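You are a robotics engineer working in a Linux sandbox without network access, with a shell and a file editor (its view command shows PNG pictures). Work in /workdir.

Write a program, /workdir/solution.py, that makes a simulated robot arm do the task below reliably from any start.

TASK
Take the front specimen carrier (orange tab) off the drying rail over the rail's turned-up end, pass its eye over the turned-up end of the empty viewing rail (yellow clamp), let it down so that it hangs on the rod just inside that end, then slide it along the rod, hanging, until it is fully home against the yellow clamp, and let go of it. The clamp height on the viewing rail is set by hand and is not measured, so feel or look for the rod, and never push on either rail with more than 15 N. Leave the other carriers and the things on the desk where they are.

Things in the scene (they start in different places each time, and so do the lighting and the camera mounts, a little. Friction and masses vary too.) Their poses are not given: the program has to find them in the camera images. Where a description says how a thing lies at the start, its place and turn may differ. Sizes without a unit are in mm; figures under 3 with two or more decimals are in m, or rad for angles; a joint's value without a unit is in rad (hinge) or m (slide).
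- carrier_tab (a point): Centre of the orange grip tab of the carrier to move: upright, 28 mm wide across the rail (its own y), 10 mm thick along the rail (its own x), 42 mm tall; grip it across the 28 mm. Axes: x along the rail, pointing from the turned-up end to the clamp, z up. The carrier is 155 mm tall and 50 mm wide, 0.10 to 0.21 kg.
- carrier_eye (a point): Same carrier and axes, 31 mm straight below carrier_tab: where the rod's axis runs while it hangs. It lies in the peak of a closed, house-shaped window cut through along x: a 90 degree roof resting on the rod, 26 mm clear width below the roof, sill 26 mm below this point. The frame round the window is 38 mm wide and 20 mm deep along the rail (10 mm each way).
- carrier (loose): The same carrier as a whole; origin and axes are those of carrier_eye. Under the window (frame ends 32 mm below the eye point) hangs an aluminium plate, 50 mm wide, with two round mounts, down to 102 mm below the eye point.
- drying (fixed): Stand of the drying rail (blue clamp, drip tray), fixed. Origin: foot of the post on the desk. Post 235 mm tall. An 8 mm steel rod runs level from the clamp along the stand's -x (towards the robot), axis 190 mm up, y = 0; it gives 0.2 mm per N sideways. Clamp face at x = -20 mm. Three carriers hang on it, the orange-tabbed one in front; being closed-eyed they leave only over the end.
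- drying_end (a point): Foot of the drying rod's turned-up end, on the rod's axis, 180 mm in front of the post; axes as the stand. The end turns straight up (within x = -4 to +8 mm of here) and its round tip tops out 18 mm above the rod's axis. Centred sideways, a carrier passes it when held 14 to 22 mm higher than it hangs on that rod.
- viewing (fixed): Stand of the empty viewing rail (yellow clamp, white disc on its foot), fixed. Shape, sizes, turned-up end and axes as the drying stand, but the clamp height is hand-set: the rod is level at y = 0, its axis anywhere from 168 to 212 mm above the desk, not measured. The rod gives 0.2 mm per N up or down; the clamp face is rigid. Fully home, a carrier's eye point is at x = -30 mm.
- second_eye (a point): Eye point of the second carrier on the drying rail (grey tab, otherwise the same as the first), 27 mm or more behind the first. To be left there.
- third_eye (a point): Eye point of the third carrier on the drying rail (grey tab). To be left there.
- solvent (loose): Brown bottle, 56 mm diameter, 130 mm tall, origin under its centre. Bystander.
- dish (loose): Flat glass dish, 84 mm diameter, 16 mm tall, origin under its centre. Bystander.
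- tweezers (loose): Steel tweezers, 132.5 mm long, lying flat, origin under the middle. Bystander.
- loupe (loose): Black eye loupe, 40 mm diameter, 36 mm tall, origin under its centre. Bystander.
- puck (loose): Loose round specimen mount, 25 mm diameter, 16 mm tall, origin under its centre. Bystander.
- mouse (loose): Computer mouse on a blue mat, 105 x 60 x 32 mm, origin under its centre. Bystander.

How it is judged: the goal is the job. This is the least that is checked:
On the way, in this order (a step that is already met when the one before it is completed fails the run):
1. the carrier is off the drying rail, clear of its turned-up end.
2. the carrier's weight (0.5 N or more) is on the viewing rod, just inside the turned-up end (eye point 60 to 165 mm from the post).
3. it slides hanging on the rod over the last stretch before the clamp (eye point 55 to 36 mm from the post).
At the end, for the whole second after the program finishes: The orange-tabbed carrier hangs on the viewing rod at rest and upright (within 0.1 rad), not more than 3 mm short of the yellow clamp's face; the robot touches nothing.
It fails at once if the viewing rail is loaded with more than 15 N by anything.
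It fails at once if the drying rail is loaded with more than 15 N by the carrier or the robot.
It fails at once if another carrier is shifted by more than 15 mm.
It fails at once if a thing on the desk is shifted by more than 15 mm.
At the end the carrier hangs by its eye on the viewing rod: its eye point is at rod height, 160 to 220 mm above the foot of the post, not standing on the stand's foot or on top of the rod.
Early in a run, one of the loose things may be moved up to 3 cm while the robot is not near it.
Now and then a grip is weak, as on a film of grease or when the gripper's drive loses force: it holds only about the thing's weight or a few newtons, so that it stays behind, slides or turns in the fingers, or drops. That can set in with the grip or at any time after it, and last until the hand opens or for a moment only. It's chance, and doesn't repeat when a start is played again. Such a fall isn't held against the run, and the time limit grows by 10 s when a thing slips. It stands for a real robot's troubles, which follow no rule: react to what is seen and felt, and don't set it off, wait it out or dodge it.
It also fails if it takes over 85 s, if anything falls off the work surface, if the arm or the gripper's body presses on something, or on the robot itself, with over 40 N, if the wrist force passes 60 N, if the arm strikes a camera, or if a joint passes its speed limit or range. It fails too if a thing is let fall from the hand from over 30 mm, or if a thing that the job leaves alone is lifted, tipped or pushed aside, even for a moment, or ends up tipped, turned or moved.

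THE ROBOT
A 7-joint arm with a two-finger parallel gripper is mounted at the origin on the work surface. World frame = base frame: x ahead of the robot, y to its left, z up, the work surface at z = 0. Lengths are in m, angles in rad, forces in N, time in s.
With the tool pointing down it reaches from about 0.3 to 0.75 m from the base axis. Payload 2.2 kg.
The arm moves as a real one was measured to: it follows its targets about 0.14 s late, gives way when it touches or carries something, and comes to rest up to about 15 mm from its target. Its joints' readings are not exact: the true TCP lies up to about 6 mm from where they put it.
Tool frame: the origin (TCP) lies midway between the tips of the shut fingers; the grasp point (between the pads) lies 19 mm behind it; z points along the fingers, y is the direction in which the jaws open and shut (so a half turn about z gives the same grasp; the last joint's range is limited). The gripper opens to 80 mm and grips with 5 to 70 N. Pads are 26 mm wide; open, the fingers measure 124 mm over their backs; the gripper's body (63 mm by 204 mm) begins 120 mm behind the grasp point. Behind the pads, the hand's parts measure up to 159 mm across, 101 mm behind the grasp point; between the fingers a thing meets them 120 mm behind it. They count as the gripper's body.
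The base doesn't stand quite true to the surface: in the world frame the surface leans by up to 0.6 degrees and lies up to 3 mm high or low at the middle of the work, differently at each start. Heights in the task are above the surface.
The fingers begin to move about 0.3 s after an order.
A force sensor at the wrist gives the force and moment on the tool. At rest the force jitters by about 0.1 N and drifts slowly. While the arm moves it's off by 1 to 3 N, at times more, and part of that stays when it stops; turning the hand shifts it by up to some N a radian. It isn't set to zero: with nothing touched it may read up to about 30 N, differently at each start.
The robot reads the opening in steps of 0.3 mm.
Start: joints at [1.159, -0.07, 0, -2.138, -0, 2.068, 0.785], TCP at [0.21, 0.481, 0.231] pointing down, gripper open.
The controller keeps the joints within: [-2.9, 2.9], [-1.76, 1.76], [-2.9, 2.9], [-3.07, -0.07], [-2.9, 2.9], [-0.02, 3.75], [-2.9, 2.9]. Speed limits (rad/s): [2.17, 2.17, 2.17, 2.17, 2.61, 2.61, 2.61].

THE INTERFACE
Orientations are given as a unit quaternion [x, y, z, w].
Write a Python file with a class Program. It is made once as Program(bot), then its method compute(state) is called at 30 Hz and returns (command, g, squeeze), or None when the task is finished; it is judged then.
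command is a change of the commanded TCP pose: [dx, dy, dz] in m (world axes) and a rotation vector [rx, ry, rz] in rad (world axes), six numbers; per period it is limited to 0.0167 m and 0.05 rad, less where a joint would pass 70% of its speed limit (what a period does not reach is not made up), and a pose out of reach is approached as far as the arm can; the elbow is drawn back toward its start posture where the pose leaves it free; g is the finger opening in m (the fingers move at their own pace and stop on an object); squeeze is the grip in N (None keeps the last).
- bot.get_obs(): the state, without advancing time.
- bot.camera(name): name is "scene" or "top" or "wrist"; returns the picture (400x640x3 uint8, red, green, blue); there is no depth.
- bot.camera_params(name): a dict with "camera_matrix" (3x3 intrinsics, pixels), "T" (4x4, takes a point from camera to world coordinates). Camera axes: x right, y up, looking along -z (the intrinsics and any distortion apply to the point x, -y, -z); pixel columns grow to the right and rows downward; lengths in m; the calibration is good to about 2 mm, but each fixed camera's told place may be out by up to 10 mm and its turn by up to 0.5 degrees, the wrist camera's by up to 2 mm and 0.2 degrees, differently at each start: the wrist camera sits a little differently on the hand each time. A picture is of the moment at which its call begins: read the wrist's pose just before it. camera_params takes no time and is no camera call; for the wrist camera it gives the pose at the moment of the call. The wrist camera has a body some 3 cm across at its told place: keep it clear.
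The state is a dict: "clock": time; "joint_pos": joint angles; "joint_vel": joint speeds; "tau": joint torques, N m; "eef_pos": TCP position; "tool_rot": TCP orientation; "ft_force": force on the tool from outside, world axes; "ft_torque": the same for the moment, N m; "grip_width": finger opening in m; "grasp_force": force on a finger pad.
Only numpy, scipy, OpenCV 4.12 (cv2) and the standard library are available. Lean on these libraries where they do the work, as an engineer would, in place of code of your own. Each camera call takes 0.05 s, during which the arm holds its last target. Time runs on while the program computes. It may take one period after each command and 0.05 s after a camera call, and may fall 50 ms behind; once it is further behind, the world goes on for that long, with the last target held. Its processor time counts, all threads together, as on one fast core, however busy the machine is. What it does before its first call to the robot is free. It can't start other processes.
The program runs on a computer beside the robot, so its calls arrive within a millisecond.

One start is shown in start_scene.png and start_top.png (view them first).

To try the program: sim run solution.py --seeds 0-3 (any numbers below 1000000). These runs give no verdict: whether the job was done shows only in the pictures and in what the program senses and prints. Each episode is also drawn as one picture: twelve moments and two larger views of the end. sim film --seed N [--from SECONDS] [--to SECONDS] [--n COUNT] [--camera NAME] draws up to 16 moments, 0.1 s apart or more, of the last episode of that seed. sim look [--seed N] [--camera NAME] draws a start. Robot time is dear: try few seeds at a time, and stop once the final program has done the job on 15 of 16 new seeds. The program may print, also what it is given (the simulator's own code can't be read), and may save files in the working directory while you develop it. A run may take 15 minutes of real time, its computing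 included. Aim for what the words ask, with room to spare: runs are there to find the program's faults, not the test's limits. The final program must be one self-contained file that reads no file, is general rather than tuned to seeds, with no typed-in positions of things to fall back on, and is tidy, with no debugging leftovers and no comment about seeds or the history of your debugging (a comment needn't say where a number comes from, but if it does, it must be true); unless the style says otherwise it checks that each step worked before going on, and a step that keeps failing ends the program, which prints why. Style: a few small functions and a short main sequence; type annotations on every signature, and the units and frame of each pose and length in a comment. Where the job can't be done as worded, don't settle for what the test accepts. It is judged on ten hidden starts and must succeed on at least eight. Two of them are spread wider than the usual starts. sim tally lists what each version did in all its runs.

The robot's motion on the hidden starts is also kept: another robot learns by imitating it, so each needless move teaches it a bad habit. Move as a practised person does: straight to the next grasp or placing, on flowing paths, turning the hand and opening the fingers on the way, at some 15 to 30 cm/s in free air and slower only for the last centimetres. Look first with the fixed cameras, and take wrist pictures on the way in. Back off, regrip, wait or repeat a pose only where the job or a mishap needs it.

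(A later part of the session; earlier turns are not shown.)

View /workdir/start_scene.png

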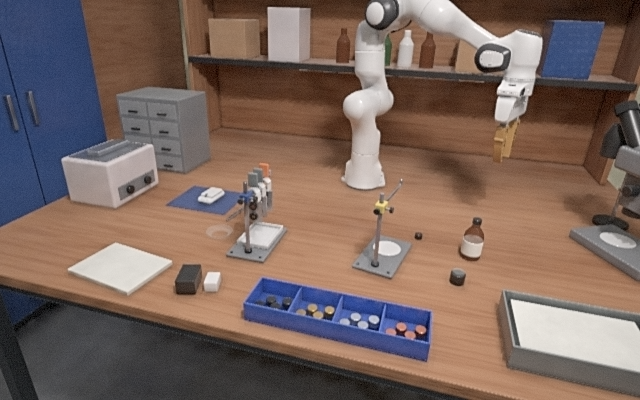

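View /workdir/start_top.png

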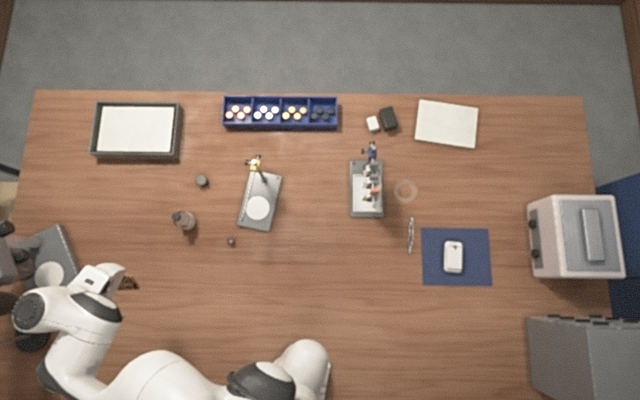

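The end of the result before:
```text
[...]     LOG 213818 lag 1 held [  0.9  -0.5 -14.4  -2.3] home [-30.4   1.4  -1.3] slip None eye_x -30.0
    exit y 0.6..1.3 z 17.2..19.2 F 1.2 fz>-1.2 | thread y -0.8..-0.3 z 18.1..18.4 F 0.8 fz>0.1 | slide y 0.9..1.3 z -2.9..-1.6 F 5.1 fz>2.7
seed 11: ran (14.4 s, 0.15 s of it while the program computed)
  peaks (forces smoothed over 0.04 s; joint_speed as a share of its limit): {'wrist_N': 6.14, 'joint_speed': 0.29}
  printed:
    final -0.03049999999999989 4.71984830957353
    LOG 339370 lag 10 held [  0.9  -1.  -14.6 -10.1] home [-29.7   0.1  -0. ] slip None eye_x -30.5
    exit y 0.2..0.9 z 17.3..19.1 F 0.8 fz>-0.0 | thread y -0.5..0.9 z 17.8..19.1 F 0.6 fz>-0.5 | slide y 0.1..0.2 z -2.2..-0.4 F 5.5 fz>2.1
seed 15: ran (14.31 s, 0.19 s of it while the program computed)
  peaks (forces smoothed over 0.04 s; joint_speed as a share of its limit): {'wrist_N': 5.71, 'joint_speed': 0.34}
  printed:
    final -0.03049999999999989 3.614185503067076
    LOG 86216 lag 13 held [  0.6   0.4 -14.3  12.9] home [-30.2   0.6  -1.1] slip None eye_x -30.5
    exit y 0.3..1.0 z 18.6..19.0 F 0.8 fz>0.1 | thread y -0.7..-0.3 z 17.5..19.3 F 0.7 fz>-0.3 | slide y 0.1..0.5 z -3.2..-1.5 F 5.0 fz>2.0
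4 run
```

```bash
cd /workdir; python3 show.py 57332 l 0 99 3; python3 show.py 86216 p 4 9; ls -t pics | head -4
```

```text
 0.24 [-330.2  737.2   40.9] e [   0.0   -0.0   -0.0] push [   0.4   -1.7    0.6] F [  -0.0    0.0    0.1] 80.4 0 fly_in travel 
 0.34 [-330.0  737.1   40.9] e [   0.1   -0.9    0.4] push [   1.9  -10.3    3.9] F [  -0.1    0.1    0.1] 80.4 0 fly_in travel 
 0.49 [-327.1  733.8   40.9] e [  -1.2   -4.1    2.6] push [   1.4  -31.1   14.3] F [  -0.3    0.4    0.1] 80.4 0 fly_in travel 
 0.59 [-324.2  726.4   42.3] e [  -0.9   -4.1    2.7] push [   4.1  -41.5   18.1] F [  -0.1    1.3   -0.2] 78.4 0 fly_in travel 
 0.74 [-316.4  703.0   50.7] e [  -1.9   -4.0    2.2] push [   1.8  -48.9   18.3] F [  -0.1    1.4   -0.7] 64.8 0 fly_in travel 
 0.84 [-310.5  682.9   58.5] e [  -1.9   -4.4    1.4] push [   4.5  -63.3   18.5] F [  -0.0    1.2   -0.3] 57.4 0 fly_in travel 
 0.99 [-299.2  639.6   71.3] e [  -4.1   -2.8    0.4] push [  -2.0  -53.3   13.3] F [  -0.2    1.1   -0.0] 55.9 0 fly_in travel 
 1.09 [-294.0  612.9   79.0] e [  -4.1   -2.9   -0.5] push [   1.6  -59.7   11.7] F [  -0.0   -0.0    0.5] 55.9 0 fly_in travel 
 1.24 [-288.7  583.8   89.6] e [  -3.4    0.3   -0.6] push [   2.4  -48.3    9.6] F [  -0.5    0.3   -0.1] 55.9 0 fly_in travel 
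 1.34 [-283.5  558.5   94.9] e [  -2.0   -2.0   -0.5] push [   7.0  -62.1   10.3] F [   0.0    0.2    0.6] 55.9 0 fly_in travel 
 1.49 [-273.9  512.2  104.6] e [  -3.4    1.6   -0.2] push [   1.9  -47.0    8.9] F [   0.1    0.8    0.3] 55.9 0 fly_in travel 
 1.59 [-268.2  486.6  109.1] e [  -2.2   -0.1   -0.4] push [   6.2  -56.5    8.2] F [   0.1    0.1    0.1] 55.9 0 fly_in travel 
 1.74 [-257.2  446.3  112.0] e [  -2.5    1.7   -0.2] push [   2.7  -46.1    7.6] F [  -0.6    1.1   -0.4] 55.9 0 fly_in travel 
 1.84 [-251.6  421.5  115.0] e [  -1.5   -0.6    0.4] push [   6.7  -57.8    9.6] F [  -0.3    0.4    0.6] 55.9 0 fly_in travel 
 1.99 [-235.5  385.4  115.0] e [  -0.5    1.9    2.9] push [   5.4  -45.6   14.1] F [   0.0    0.9    0.9] 55.9 0 fly_in travel 
 2.09 [-231.1  360.1  117.9] e [   1.1   -0.8    3.2] push [  10.7  -60.1   13.8] F [  -0.2   -0.0   -0.4] 55.9 0 fly_in travel 
 2.24 [-223.1  315.0  125.1] e [   2.1    1.1    0.3] push [  11.5  -47.9    5.8] F [   0.5    1.1   -0.4] 55.9 0 fly_in travel 
 2.34 [-219.4  289.3  128.0] e [   4.4   -0.7   -0.3] push [  18.7  -58.0    5.1] F [   0.4   -0.2    0.6] 55.9 0 fly_in travel 
 2.49 [-213.2  245.6  132.1] e [   4.9   -0.6   -0.5] push [  19.0  -49.4    2.3] F [  -0.4    0.6    0.4] 55.9 0 fly_in travel 
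 2.59 [-207.8  220.0  132.6] e [   4.8   -1.3   -0.3] push [  20.8  -57.7    1.8] F [  -0.2    0.4    0.1] 55.9 0 fly_in travel 
 2.74 [-198.2  176.6  132.0] e [   5.0    0.4   -0.4] push [  20.6  -47.8   -0.2] F [  -0.4    0.7    0.8] 55.9 0 fly_in travel 
 2.84 [-192.4  150.3  130.6] e [   5.0    0.1   -0.1] push [  22.1  -55.0   -1.5] F [  -0.5   -0.5    0.9] 55.9 0 fly_in travel 
 2.99 [-181.7  110.9  127.3] e [   5.0   -0.2   -0.5] push [  20.2  -48.2   -5.6] F [  -0.5    0.5    0.1] 55.9 0 fly_in travel 
 3.09 [-176.3   85.9  123.7] e [   5.0   -0.4   -0.6] push [  20.3  -48.5   -8.6] F [  -0.6   -0.6   -0.1] 55.9 0 fly_in travel 
 3.24 [-167.3   51.2  115.3] e [   3.9    0.1   -0.5] push [  16.9  -35.9  -12.5] F [  -0.2   -0.1   -0.1] 55.9 0 fly_in travel 
 3.34 [-162.7   32.7  107.8] e [   3.7    0.3   -0.4] push [  15.5  -30.9  -16.3] F [  -0.4   -0.3   -0.2] 55.9 0 fly_in travel 
 3.49 [-156.1   12.4   92.4] e [   1.7    0.7    0.5] push [   9.4  -14.6  -16.5] F [  -0.3   -0.4    0.1] 55.9 0 fly_in travel 
 3.59 [-154.5    3.0   80.8] e [   2.0    2.6    1.2] push [   9.6   -2.9  -13.6] F [   0.0    0.0    0.0] 55.9 0 grip travel 
 3.74 [-150.5    0.1   67.1] e [  -1.0    1.6   -0.3] push [   0.5   -0.5  -15.4] F [   0.2    0.3   -0.3] 55.9 0 grip travel 
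 3.84 [-148.9   -0.4   59.5] e [  -2.4    1.3   -1.9] push [  -1.9    0.6  -19.4] F [   0.7    1.2    0.7] 55.9 0 grip travel 
 3.99 [-150.5   -0.3   44.3] e [  -0.8    0.9   -0.6] push [   2.4    0.3  -14.9] F [   0.1    1.2    0.7] 55.9 0 grip travel 
 4.09 [-151.6    0.0   35.8] e [   0.5    0.4   -1.0] push [   3.9   -0.6  -16.9] F [  -0.3    1.1    0.1] 55.9 0 grip travel 
 4.24 [-150.8    0.0   23.5] e [  -0.4    0.3   -0.7] push [   1.8   -0.1  -10.1] F [   0.1    0.9    0.6] 55.9 0 grip travel 
 4.34 [-151.4    0.0   16.7] e [   0.4    0.2    1.0] push [   4.1   -0.4   -0.5] F [   0.3    1.0    0.0] 55.9 0 grip hold 
 4.49 [-150.9    0.4   14.3] e [   0.0   -0.3    0.3] push [   2.4   -1.3    0.5] F [   0.0    1.0    0.3] 55.9 0 grip hold 
 4.59 [-150.6    0.0   14.2] e [  -0.2    0.1   -0.0] push [   2.1    0.1    0.8] F [   0.2    1.0    0.5] 55.9 0 grip hold 
 4.74 [-150.7   -0.4   13.7] e [  -0.3    0.5    0.2] push [   1.7    0.9    1.7] F [   0.1    0.8    0.5] 46.9 0 grip hold 
 4.84 [-150.5   -0.3   13.5] e [  -0.4    0.4    0.4] push [   1.1    0.8    2.3] F [  -0.0    0.2    1.6] 36.9 0 grip hold 
 4.99 [-149.5   -0.4    0.0] e [  -0.7    0.6    0.6] push [   0.2    1.8    7.8] F [  -0.1    0.0    2.1] 25.6 40 take_off travel 
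 5.14 [-149.0    0.2    0.5] e [  -0.8    0.5    4.0] push [  -1.0    1.2   23.1] F [  -0.2   -0.0    1.4] 25.6 40 take_off travel 
 5.24 [-148.5    0.4    3.6] e [  -1.2    0.0    4.8] push [  -4.6    0.3   25.2] F [   0.1    0.3   -0.3] 25.6 40 take_off travel 
 5.39 [-149.0    0.6   13.6] e [  -3.1   -0.4    1.8] push [ -16.3   -0.2   13.3] F [   0.2    0.2    0.2] 25.6 40 take_off travel 
 5.49 [-152.2   -0.4   18.6] e [  -4.0    0.4   -1.2] push [ -21.0    2.5    5.7] F [   0.4    0.2    0.5] 25.6 40 take_off travel 
 5.64 [-161.3   -1.6   19.3] e [  -2.8    1.6   -0.9] push [ -24.3    5.0    7.2] F [   0.5    0.0    0.6] 25.6 40 take_off travel 
 5.74 [-169.8   -1.0   18.0] e [  -2.1    1.0    0.4] push [ -24.0    3.8    9.5] F [   0.4    0.1   -0.0] 25.6 40 take_off travel 
 5.89 [-182.2   -0.0   18.9] e [  -0.9    0.0   -0.4] push [ -23.7    2.2    6.4] F [  -0.0    0.3    0.1] 25.6 40 take_off travel 
 5.99 [-191.1    0.2   19.4] e [  -0.6   -0.2   -0.9] push [ -22.0    1.9    5.7] F [  -0.1    0.3    0.2] 25.6 40 take_off travel 
 6.14 [-198.4 -391.5   35.3] e [   1.9   -0.1   -0.5] push [ -15.4   -0.1    6.2] F [  -0.5   -0.0    0.4] 25.6 40 carry_over travel 
 6.24 [-203.5 -391.6   35.3] e [  -0.3    0.3   -0.6] push [ -25.8   13.4    5.7] F [  -0.1   -0.0    0.6] 25.6 40 carry_over travel 
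 6.39 [-215.8 -383.8   33.6] e [  -0.7    2.9    0.8] push [ -21.0   40.0    7.9] F [  -0.0   -0.8    0.3] 25.6 40 carry_over travel 
 6.49 [-222.9 -365.9   33.4] e [  -1.0    2.1    0.3] push [ -17.6   36.7    5.8] F [  -0.2   -1.8    0.0] 25.6 40 carry_over travel 
 6.64 [-230.1 -333.1   33.9] e [  -0.4   -3.8   -1.4] push [ -12.2   30.1    1.8] F [  -0.3    0.4    0.3] 25.6 40 carry_over travel 
 6.74 [-233.9 -315.6   32.9] e [   0.6   -0.4   -1.4] push [  -8.4   37.2    2.8] F [  -0.6   -0.7    1.0] 25.6 40 carry_over travel 
 6.89 [-237.5 -287.2   30.6] e [   1.6   -0.3   -0.4] push [  -5.7   38.1    4.4] F [  -0.2   -0.0    0.2] 25.6 40 carry_over travel 
 6.99 [-238.4 -268.5   29.7] e [   1.3    2.3   -0.5] push [  -5.8   41.7    3.9] F [  -0.4   -0.3    0.3] 25.6 40 carry_over travel 
 7.14 [-239.6 -237.7   28.1] e [   1.1   -0.2   -0.3] push [  -4.8   38.0    4.2] F [  -0.1    0.8    0.6] 25.6 40 carry_over travel 
 7.24 [-240.2 -218.3   27.3] e [   1.2    1.7   -0.4] push [  -4.2   40.6    3.9] F [  -0.5   -0.1    0.1] 25.6 40 carry_over travel 
 7.39 [-240.4 -188.2   26.1] e [   1.2    0.1   -0.4] push [  -3.6   39.1    3.9] F [  -0.6   -0.2    0.3] 25.6 40 carry_over travel 
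 7.49 [-240.5 -168.3   25.2] e [   1.2    1.6   -0.4] push [  -3.5   40.2    3.9] F [  -0.2   -0.6    0.6] 25.6 40 carry_over travel 
 7.64 [-240.7 -137.7   24.8] e [   1.5   -0.4   -0.8] push [  -1.6   38.3    2.4] F [  -0.3    0.2    0.4] 25.6 40 carry_over travel 
 7.74 [-241.0 -118.4   24.5] e [   2.0    1.7   -1.6] push [   0.1   40.8    0.4] F [  -0.1   -0.7    0.7] 25.6 40 carry_over travel 
 7.89 [-242.3  -88.4   24.0] e [   4.1    0.5   -2.6] push [   6.7   40.5   -1.5] F [  -0.4    0.4    0.8] 25.6 40 carry_over travel 
 7.99 [-242.8  -70.0   22.7] e [   4.1    2.4   -1.6] push [   8.3   41.0    0.9] F [  -0.2   -0.1    0.9] 25.6 40 carry_over travel 
 8.14 [-243.1  -42.4   20.5] e [   4.7    1.4   -0.8] push [  15.3   34.7    2.2] F [  -0.6    0.8    0.6] 25.6 40 carry_over travel 
 8.24 [-240.2  -26.9   20.8] e [   4.5    2.0   -1.1] push [  19.7   29.3    0.8] F [  -0.7    0.5    0.1] 25.6 40 carry_over travel 
 8.39 [-232.1   -8.2   20.6] e [   4.8    0.3   -1.4] push [  27.5   10.6    0.4] F [  -0.9    0.9    0.3] 25.6 40 carry_over travel 
 8.49 [-223.5   -1.8   20.1] e [   4.8   -0.7   -1.3] push [  25.6    3.2    0.1] F [  -0.7    0.9    0.3] 25.6 40 thread travel 
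 8.64 [-210.0    0.2   18.0] e [   1.1   -1.0    0.4] push [  14.0    1.2    4.8] F [   0.0    0.7    0.2] 25.6 40 thread travel 
 8.74 [-203.4   -0.5   16.9] e [  -0.6    0.1    1.6] push [  12.5    2.8    7.0] F [   0.0   -0.5   -0.1] 25.6 40 thread travel 
 8.89 [-196.4    0.3   17.6] e [  -0.9   -0.5    0.6] push [  13.5    0.2    4.8] F [  -0.1   -0.7    0.2] 25.6 40 thread travel 
 8.99 [-192.5    0.4   18.6] e [   0.4   -0.5   -0.3] push [  15.6    0.5    3.0] F [  -0.7   -0.2    0.1] 25.6 40 thread travel 
 9.14 [-185.2    0.0   19.1] e [   0.2   -0.1   -0.5] push [  15.2    1.2    2.9] F [  -0.5   -0.4    0.4] 25.6 40 thread travel 
 9.24 [-180.3   -0.1   18.5] e [   0.6    0.0    0.0] push [  15.8    1.4    4.0] F [  -0.3   -0.2    0.5] 25.6 40 thread travel 
 9.39 [-172.3    0.4   18.3] e [  -0.2   -0.3    0.2] push [  14.5    0.3    4.3] F [  -0.4   -0.3    0.3] 25.6 40 thread travel 
 9.49 [-167.4    0.3   18.2] e [   0.2   -0.2    0.3] push [  15.2    0.7    4.4] F [  -0.4   -0.1   -0.1] 25.6 40 thread travel 
 9.64 [-159.9    0.3   17.9] e [  -0.7   -0.2    0.2] push [  10.7    0.2    4.0] F [  -0.2   -0.1    0.4] 25.6 40 let_down travel 
 9.74 [-156.5    0.4   17.5] e [  -0.1   -0.3    0.2] push [  12.9    0.2    1.3] F [  -0.1   -0.2    0.5] 25.6 40 let_down travel 
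 9.89 [-151.2    0.2   15.9] e [   0.2   -0.1   -0.9] push [  10.5    0.4   -5.9] F [  -0.2   -0.3    0.7] 25.6 40 let_down travel 
 9.99 [-149.6   -0.3   12.0] e [   1.4    0.3   -1.0] push [  11.6    1.7   -6.5] F [  -0.3   -0.3    0.6] 25.6 40 let_down travel 
10.14 [-147.3   -0.1    3.8] e [   0.9    0.2    1.3] push [   8.4    0.9    2.3] F [   0.0   -0.4    0.4] 25.6 40 let_down travel 
10.24 [-146.5    0.2    0.6] e [   0.4   -0.2    1.5] push [   7.6    0.2    3.4] F [   0.2   -0.3    0.2] 25.6 40 let_down travel 
10.39 [-145.6   -0.0   -0.1] e [  -0.4    0.0   -1.0] push [   5.5    0.9   -2.8] F [  -0.2   -0.6    0.5] 25.6 40 let_down travel 
10.49 [-144.5    0.2   -0.7] e [  -1.5   -0.2   -2.6] push [   2.6    0.5   -6.3] F [  -0.4   -0.7    1.3] 25.6 40 let_down travel 
10.64 [-144.1    0.2   -2.4] e [  -1.8   -0.0    0.0] push [   5.5    0.2   -3.9] F [  -1.1   -1.1    3.7] 25.6 40 slide_home travel 
10.74 [-143.9    0.1   -2.3] e [   0.3    0.0   -0.0] push [  18.9   -0.1   -3.3] F [  -1.7   -1.2    4.9] 25.6 40 slide_home travel 
10.89 [-139.0   -0.3   -1.2] e [   4.8    0.0   -0.0] push [  35.2   -0.1   -3.8] F [  -2.1    0.1    3.7] 25.6 40 slide_home travel 
10.99 [-128.2   -0.3   -0.6] e [   3.9    0.0   -0.0] push [  31.2    0.0   -4.7] F [  -1.8    0.0    2.3] 25.6 40 slide_home travel 
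11.14 [-109.9   -0.2   -2.2] e [  -0.4   -0.0    0.0] push [  25.8   -0.1   -3.0] F [  -1.5   -0.3    4.5] 25.6 40 slide_home travel 
11.24 [-101.0   -0.2   -1.4] e [   1.4    0.0   -0.0] push [  29.7   -0.3   -3.0] F [  -2.3   -0.4    5.4] 25.6 40 slide_home travel 
11.39 [ -85.2   -0.3   -1.0] e [  -0.1   -0.0    0.0] push [  26.9   -0.3   -2.8] F [  -1.2   -0.1    3.5] 25.6 40 slide_home travel 
11.49 [ -75.9   -0.3   -0.9] e [   1.3    0.0   -0.0] push [  29.6   -0.5   -2.7] F [  -1.6   -0.6    4.0] 25.6 40 slide_home travel 
11.64 [ -60.2   -0.3   -0.7] e [  -0.1   -0.0    0.0] push [  25.9   -0.7   -2.6] F [  -1.5   -0.5    3.6] 25.6 40 slide_home travel 
11.74 [ -51.1   -0.3   -0.6] e [   0.7    0.0   -0.0] push [  23.8   -1.0   -2.5] F [  -1.6   -0.7    4.1] 25.6 40 slide_home travel 
11.89 [ -38.8   -0.3   -0.7] e [  -1.4   -0.0    0.0] push [  11.9   -1.3   -1.9] F [  -1.2   -0.3    4.5] 25.6 40 slide_home travel 
11.99 [ -34.7   -0.3   -0.6] e [  -1.0   -0.0    0.0] push [  10.6   -1.5   -1.2] F [  -1.2   -0.5    5.2] 25.6 40 slide_home travel 
12.14 [ -31.6   -0.3   -0.2] e [  -0.4   -0.0    0.0] push [  10.4   -1.9   -0.9] F [  -1.2   -0.6    3.6] 25.6 40 slide_home travel 
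12.24 [ -29.8   -0.3   -0.1] e [   0.1    0.0   -0.0] push [  11.0   -2.0   -1.0] F [  -1.5   -0.3    3.4] 25.6 40 slide_home travel 
12.39 [ -29.4   -0.3   -0.1] e [   2.5    0.0   -0.0] push [  18.5   -2.2   -0.9] F [  -2.8   -0.3    3.7] 25.6 40 slide_home travel 
12.49 [ -30.2   -0.9   13.0] e [  -0.0    0.0   -0.1] push [  -0.3    0.0    6.8] F [  -4.9   -0.0    4.2] 25.6 40 let_go hold 
12.64 [ -30.4   -0.8   13.2] e [   0.2   -0.1   -0.2] push [   0.5   -0.2    6.3] F [  -3.2    0.0    3.1] 25.6 40 let_go hold 
12.74 [ -30.4   -0.8   13.2] e [   0.2   -0.1   -0.2] push [   0.6   -0.3    6.2] F [  -2.4    0.1    2.8] 25.6 40 let_go hold 
12.89 [ -30.2   -1.4   13.1] e [   0.0    0.4   -0.2] push [   0.2    1.5    6.0] F [  -0.6    0.1    2.0] 34.9 0 let_go hold 
12.99 [ -30.1   -1.9   13.1] e [  -0.2    1.0   -0.2] push [  -0.2    2.7    6.9] F [  -0.1   -0.2    1.6] 44.6 0 withdraw travel 
13.14 [ -30.5   -0.4   12.9] e [  -0.2    0.4    1.6] push [  -0.5    1.5   23.2] F [  -0.2   -0.1    1.4] 55.1 0 withdraw travel 
13.24 [ -29.0    0.1   16.9] e [  -1.7   -0.1    4.0] push [  -4.9    0.5   35.4] F [  -0.2   -0.0    0.6] 55.9 0 withdraw travel 
13.39 [ -29.0   -0.8   34.5] e [  -1.9    0.3    1.4] push [  -4.5    1.8   33.2] F [   0.2    0.1    0.5] 55.9 0 withdraw travel 
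13.49 [ -29.8   -0.9   49.4] e [  -1.1    0.3   -0.4] push [  -3.1    1.7   24.8] F [  -0.4   -0.4    1.0] 55.9 0 withdraw travel 
13.64 [ -30.0   -0.6   66.7] e [  -0.6    0.0   -3.0] push [  -3.1    1.2   13.5] F [  -0.4   -0.5    1.9] 55.9 0 withdraw travel 
13.74 [ -30.4   -0.8   71.9] e [  -0.2    0.2   -0.8] push [  -2.3    1.8   12.3] F [  -0.2   -0.3    1.7] 55.9 0 withdraw travel 
13.89 [ -30.3   -1.1   76.3] e [  -0.0    0.5   -0.2] push [  -2.3    2.6    6.2] F [  -0.1   -0.2    1.2] 55.9 0 withdraw hold 
cpu max [0.028, 0.029, 0.03, 0.03, 0.034]
4.03 [10, 4] tip[ 478.7  294.2  191.7] | tip[ 464.4  -92.9  188.9] | sd 12.0 lag 14 ex -125.0 ev 4.9 [   0.6    0.4  -14.3   12.9] take_off travel
4.28 [10, 4] tip[ 478.7  294.2  191.7] | tip[ 464.4  -92.9  188.9] | sd 12.0 lag 14 ex -125.0 ev 4.9 [   0.6    0.4  -14.3   12.9] take_off travel
4.53 [10, 4] tip[ 478.7  294.2  191.7] | tip[ 464.4  -92.9  188.9] | sd 12.0 lag 14 ex -125.0 ev 4.9 [   0.6    0.4  -14.3   12.9] take_off travel
4.78 [10, 4] tip[ 478.7  294.2  191.7] | tip[ 464.4  -92.9  188.9] | sd 12.0 lag 14 ex -125.0 ev 4.9 [   0.6    0.4  -14.3   12.9] take_off travel
5.03 [10, 4] tip[ 478.7  294.2  191.7] | tip[ 464.4  -92.9  188.9] | sd 12.0 lag 14 ex -125.0 ev 4.9 [   0.6    0.4  -14.3   12.9] take_off travel
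5.28 [10, 4] tip[ 478.7  294.2  191.7] | tip[ 464.4  -92.9  188.9] | sd 12.0 lag 14 ex -125.0 ev 4.9 [   0.6    0.4  -14.3   12.9] carry_over travel
5.53 [10, 4] tip[ 478.7  294.2  191.7] | tip[ 464.4  -92.9  188.9] | sd 12.0 lag 14 ex -125.0 ev 4.9 [   0.6    0.4  -14.3   12.9] carry_over travel
5.78 [10, 4] tip[ 478.7  294.2  191.7] | tip[ 464.4  -92.9  188.9] | sd 12.0 lag 14 ex -125.0 ev 4.9 [   0.6    0.4  -14.3   12.9] carry_over travel
6.03 [10, 5] tip[ 478.9  294.9  191.3] | tip[ 464.6  -91.7  188.2] | sd 12.0 lag 13 ex -125.0 ev 4.9 [   0.6    0.4  -14.3   12.9] carry_over travel
6.28 [10, 6] tip[ 479.0  295.0  191.2] | tip[ 464.7  -91.5  188.4] | sd 12.0 lag 13 ex -125.0 ev 4.9 [   0.6    0.4  -14.3   12.9] carry_over travel
6.53 [10, 7] tip[ 479.5  295.0  191.7] | tip[ 466.2  -91.1  192.4] | sd 2.1 lag 13 ex -125.0 ev 4.9 [   0.6    0.4  -14.3   12.9] carry_over travel
6.78 [10, 8] tip[ 479.6  294.7  192.2] | tip[ 466.4  -91.7  192.5] | sd 1.9 lag 13 ex -125.0 ev 4.9 [   0.6    0.4  -14.3   12.9] carry_over travel
7.03 [10, 9] tip[ 479.5  294.9  192.4] | tip[ 466.3  -90.9  193.6] | sd 1.6 lag 13 ex -125.0 ev 4.9 [   0.6    0.4  -14.3   12.9] carry_over travel
7.28 [10, 10] tip[ 479.4  293.9  192.5] | tip[ 466.2  -92.8  192.0] | sd 1.2 lag 13 ex -125.0 ev 4.9 [   0.6    0.4  -14.3   12.9] carry_over travel
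7.53 [10, 11] tip[ 479.4  294.0  192.3] | tip[ 466.2  -92.7  191.7] | sd 1.0 lag 13 ex -125.0 ev 4.9 [   0.6    0.4  -14.3   12.9] thread travel
7.78 [10, 12] tip[ 479.3  294.0  192.3] | tip[ 466.0  -92.8  192.0] | sd 1.0 lag 13 ex -125.0 ev 4.9 [   0.6    0.4  -14.3   12.9] thread travel
8.03 [10, 13] tip[ 479.5  294.1  192.1] | tip[ 466.3  -92.5  191.7] | sd 0.9 lag 13 ex -125.0 ev 4.9 [   0.6    0.4  -14.3   12.9] thread travel
8.28 [10, 14] tip[ 479.6  294.3  192.0] | tip[ 466.4  -92.4  191.6] | sd 0.9 lag 13 ex -125.0 ev 4.9 [   0.6    0.4  -14.3   12.9] thread travel
8.53 [10, 15] tip[ 479.5  294.3  192.1] | tip[ 466.3  -92.3  191.9] | sd 0.8 lag 13 ex -125.0 ev 4.9 [   0.6    0.4  -14.3   12.9] thread travel
8.78 [10, 15] tip[ 479.5  294.3  192.1] | tip[ 466.3  -92.3  191.9] | sd 0.8 lag 13 ex -125.0 ev 4.9 [   0.6    0.4  -14.3   12.9] let_down travel
film_39_15.png
film_39_11.png
film_39_6.png
film_39_1.png
```

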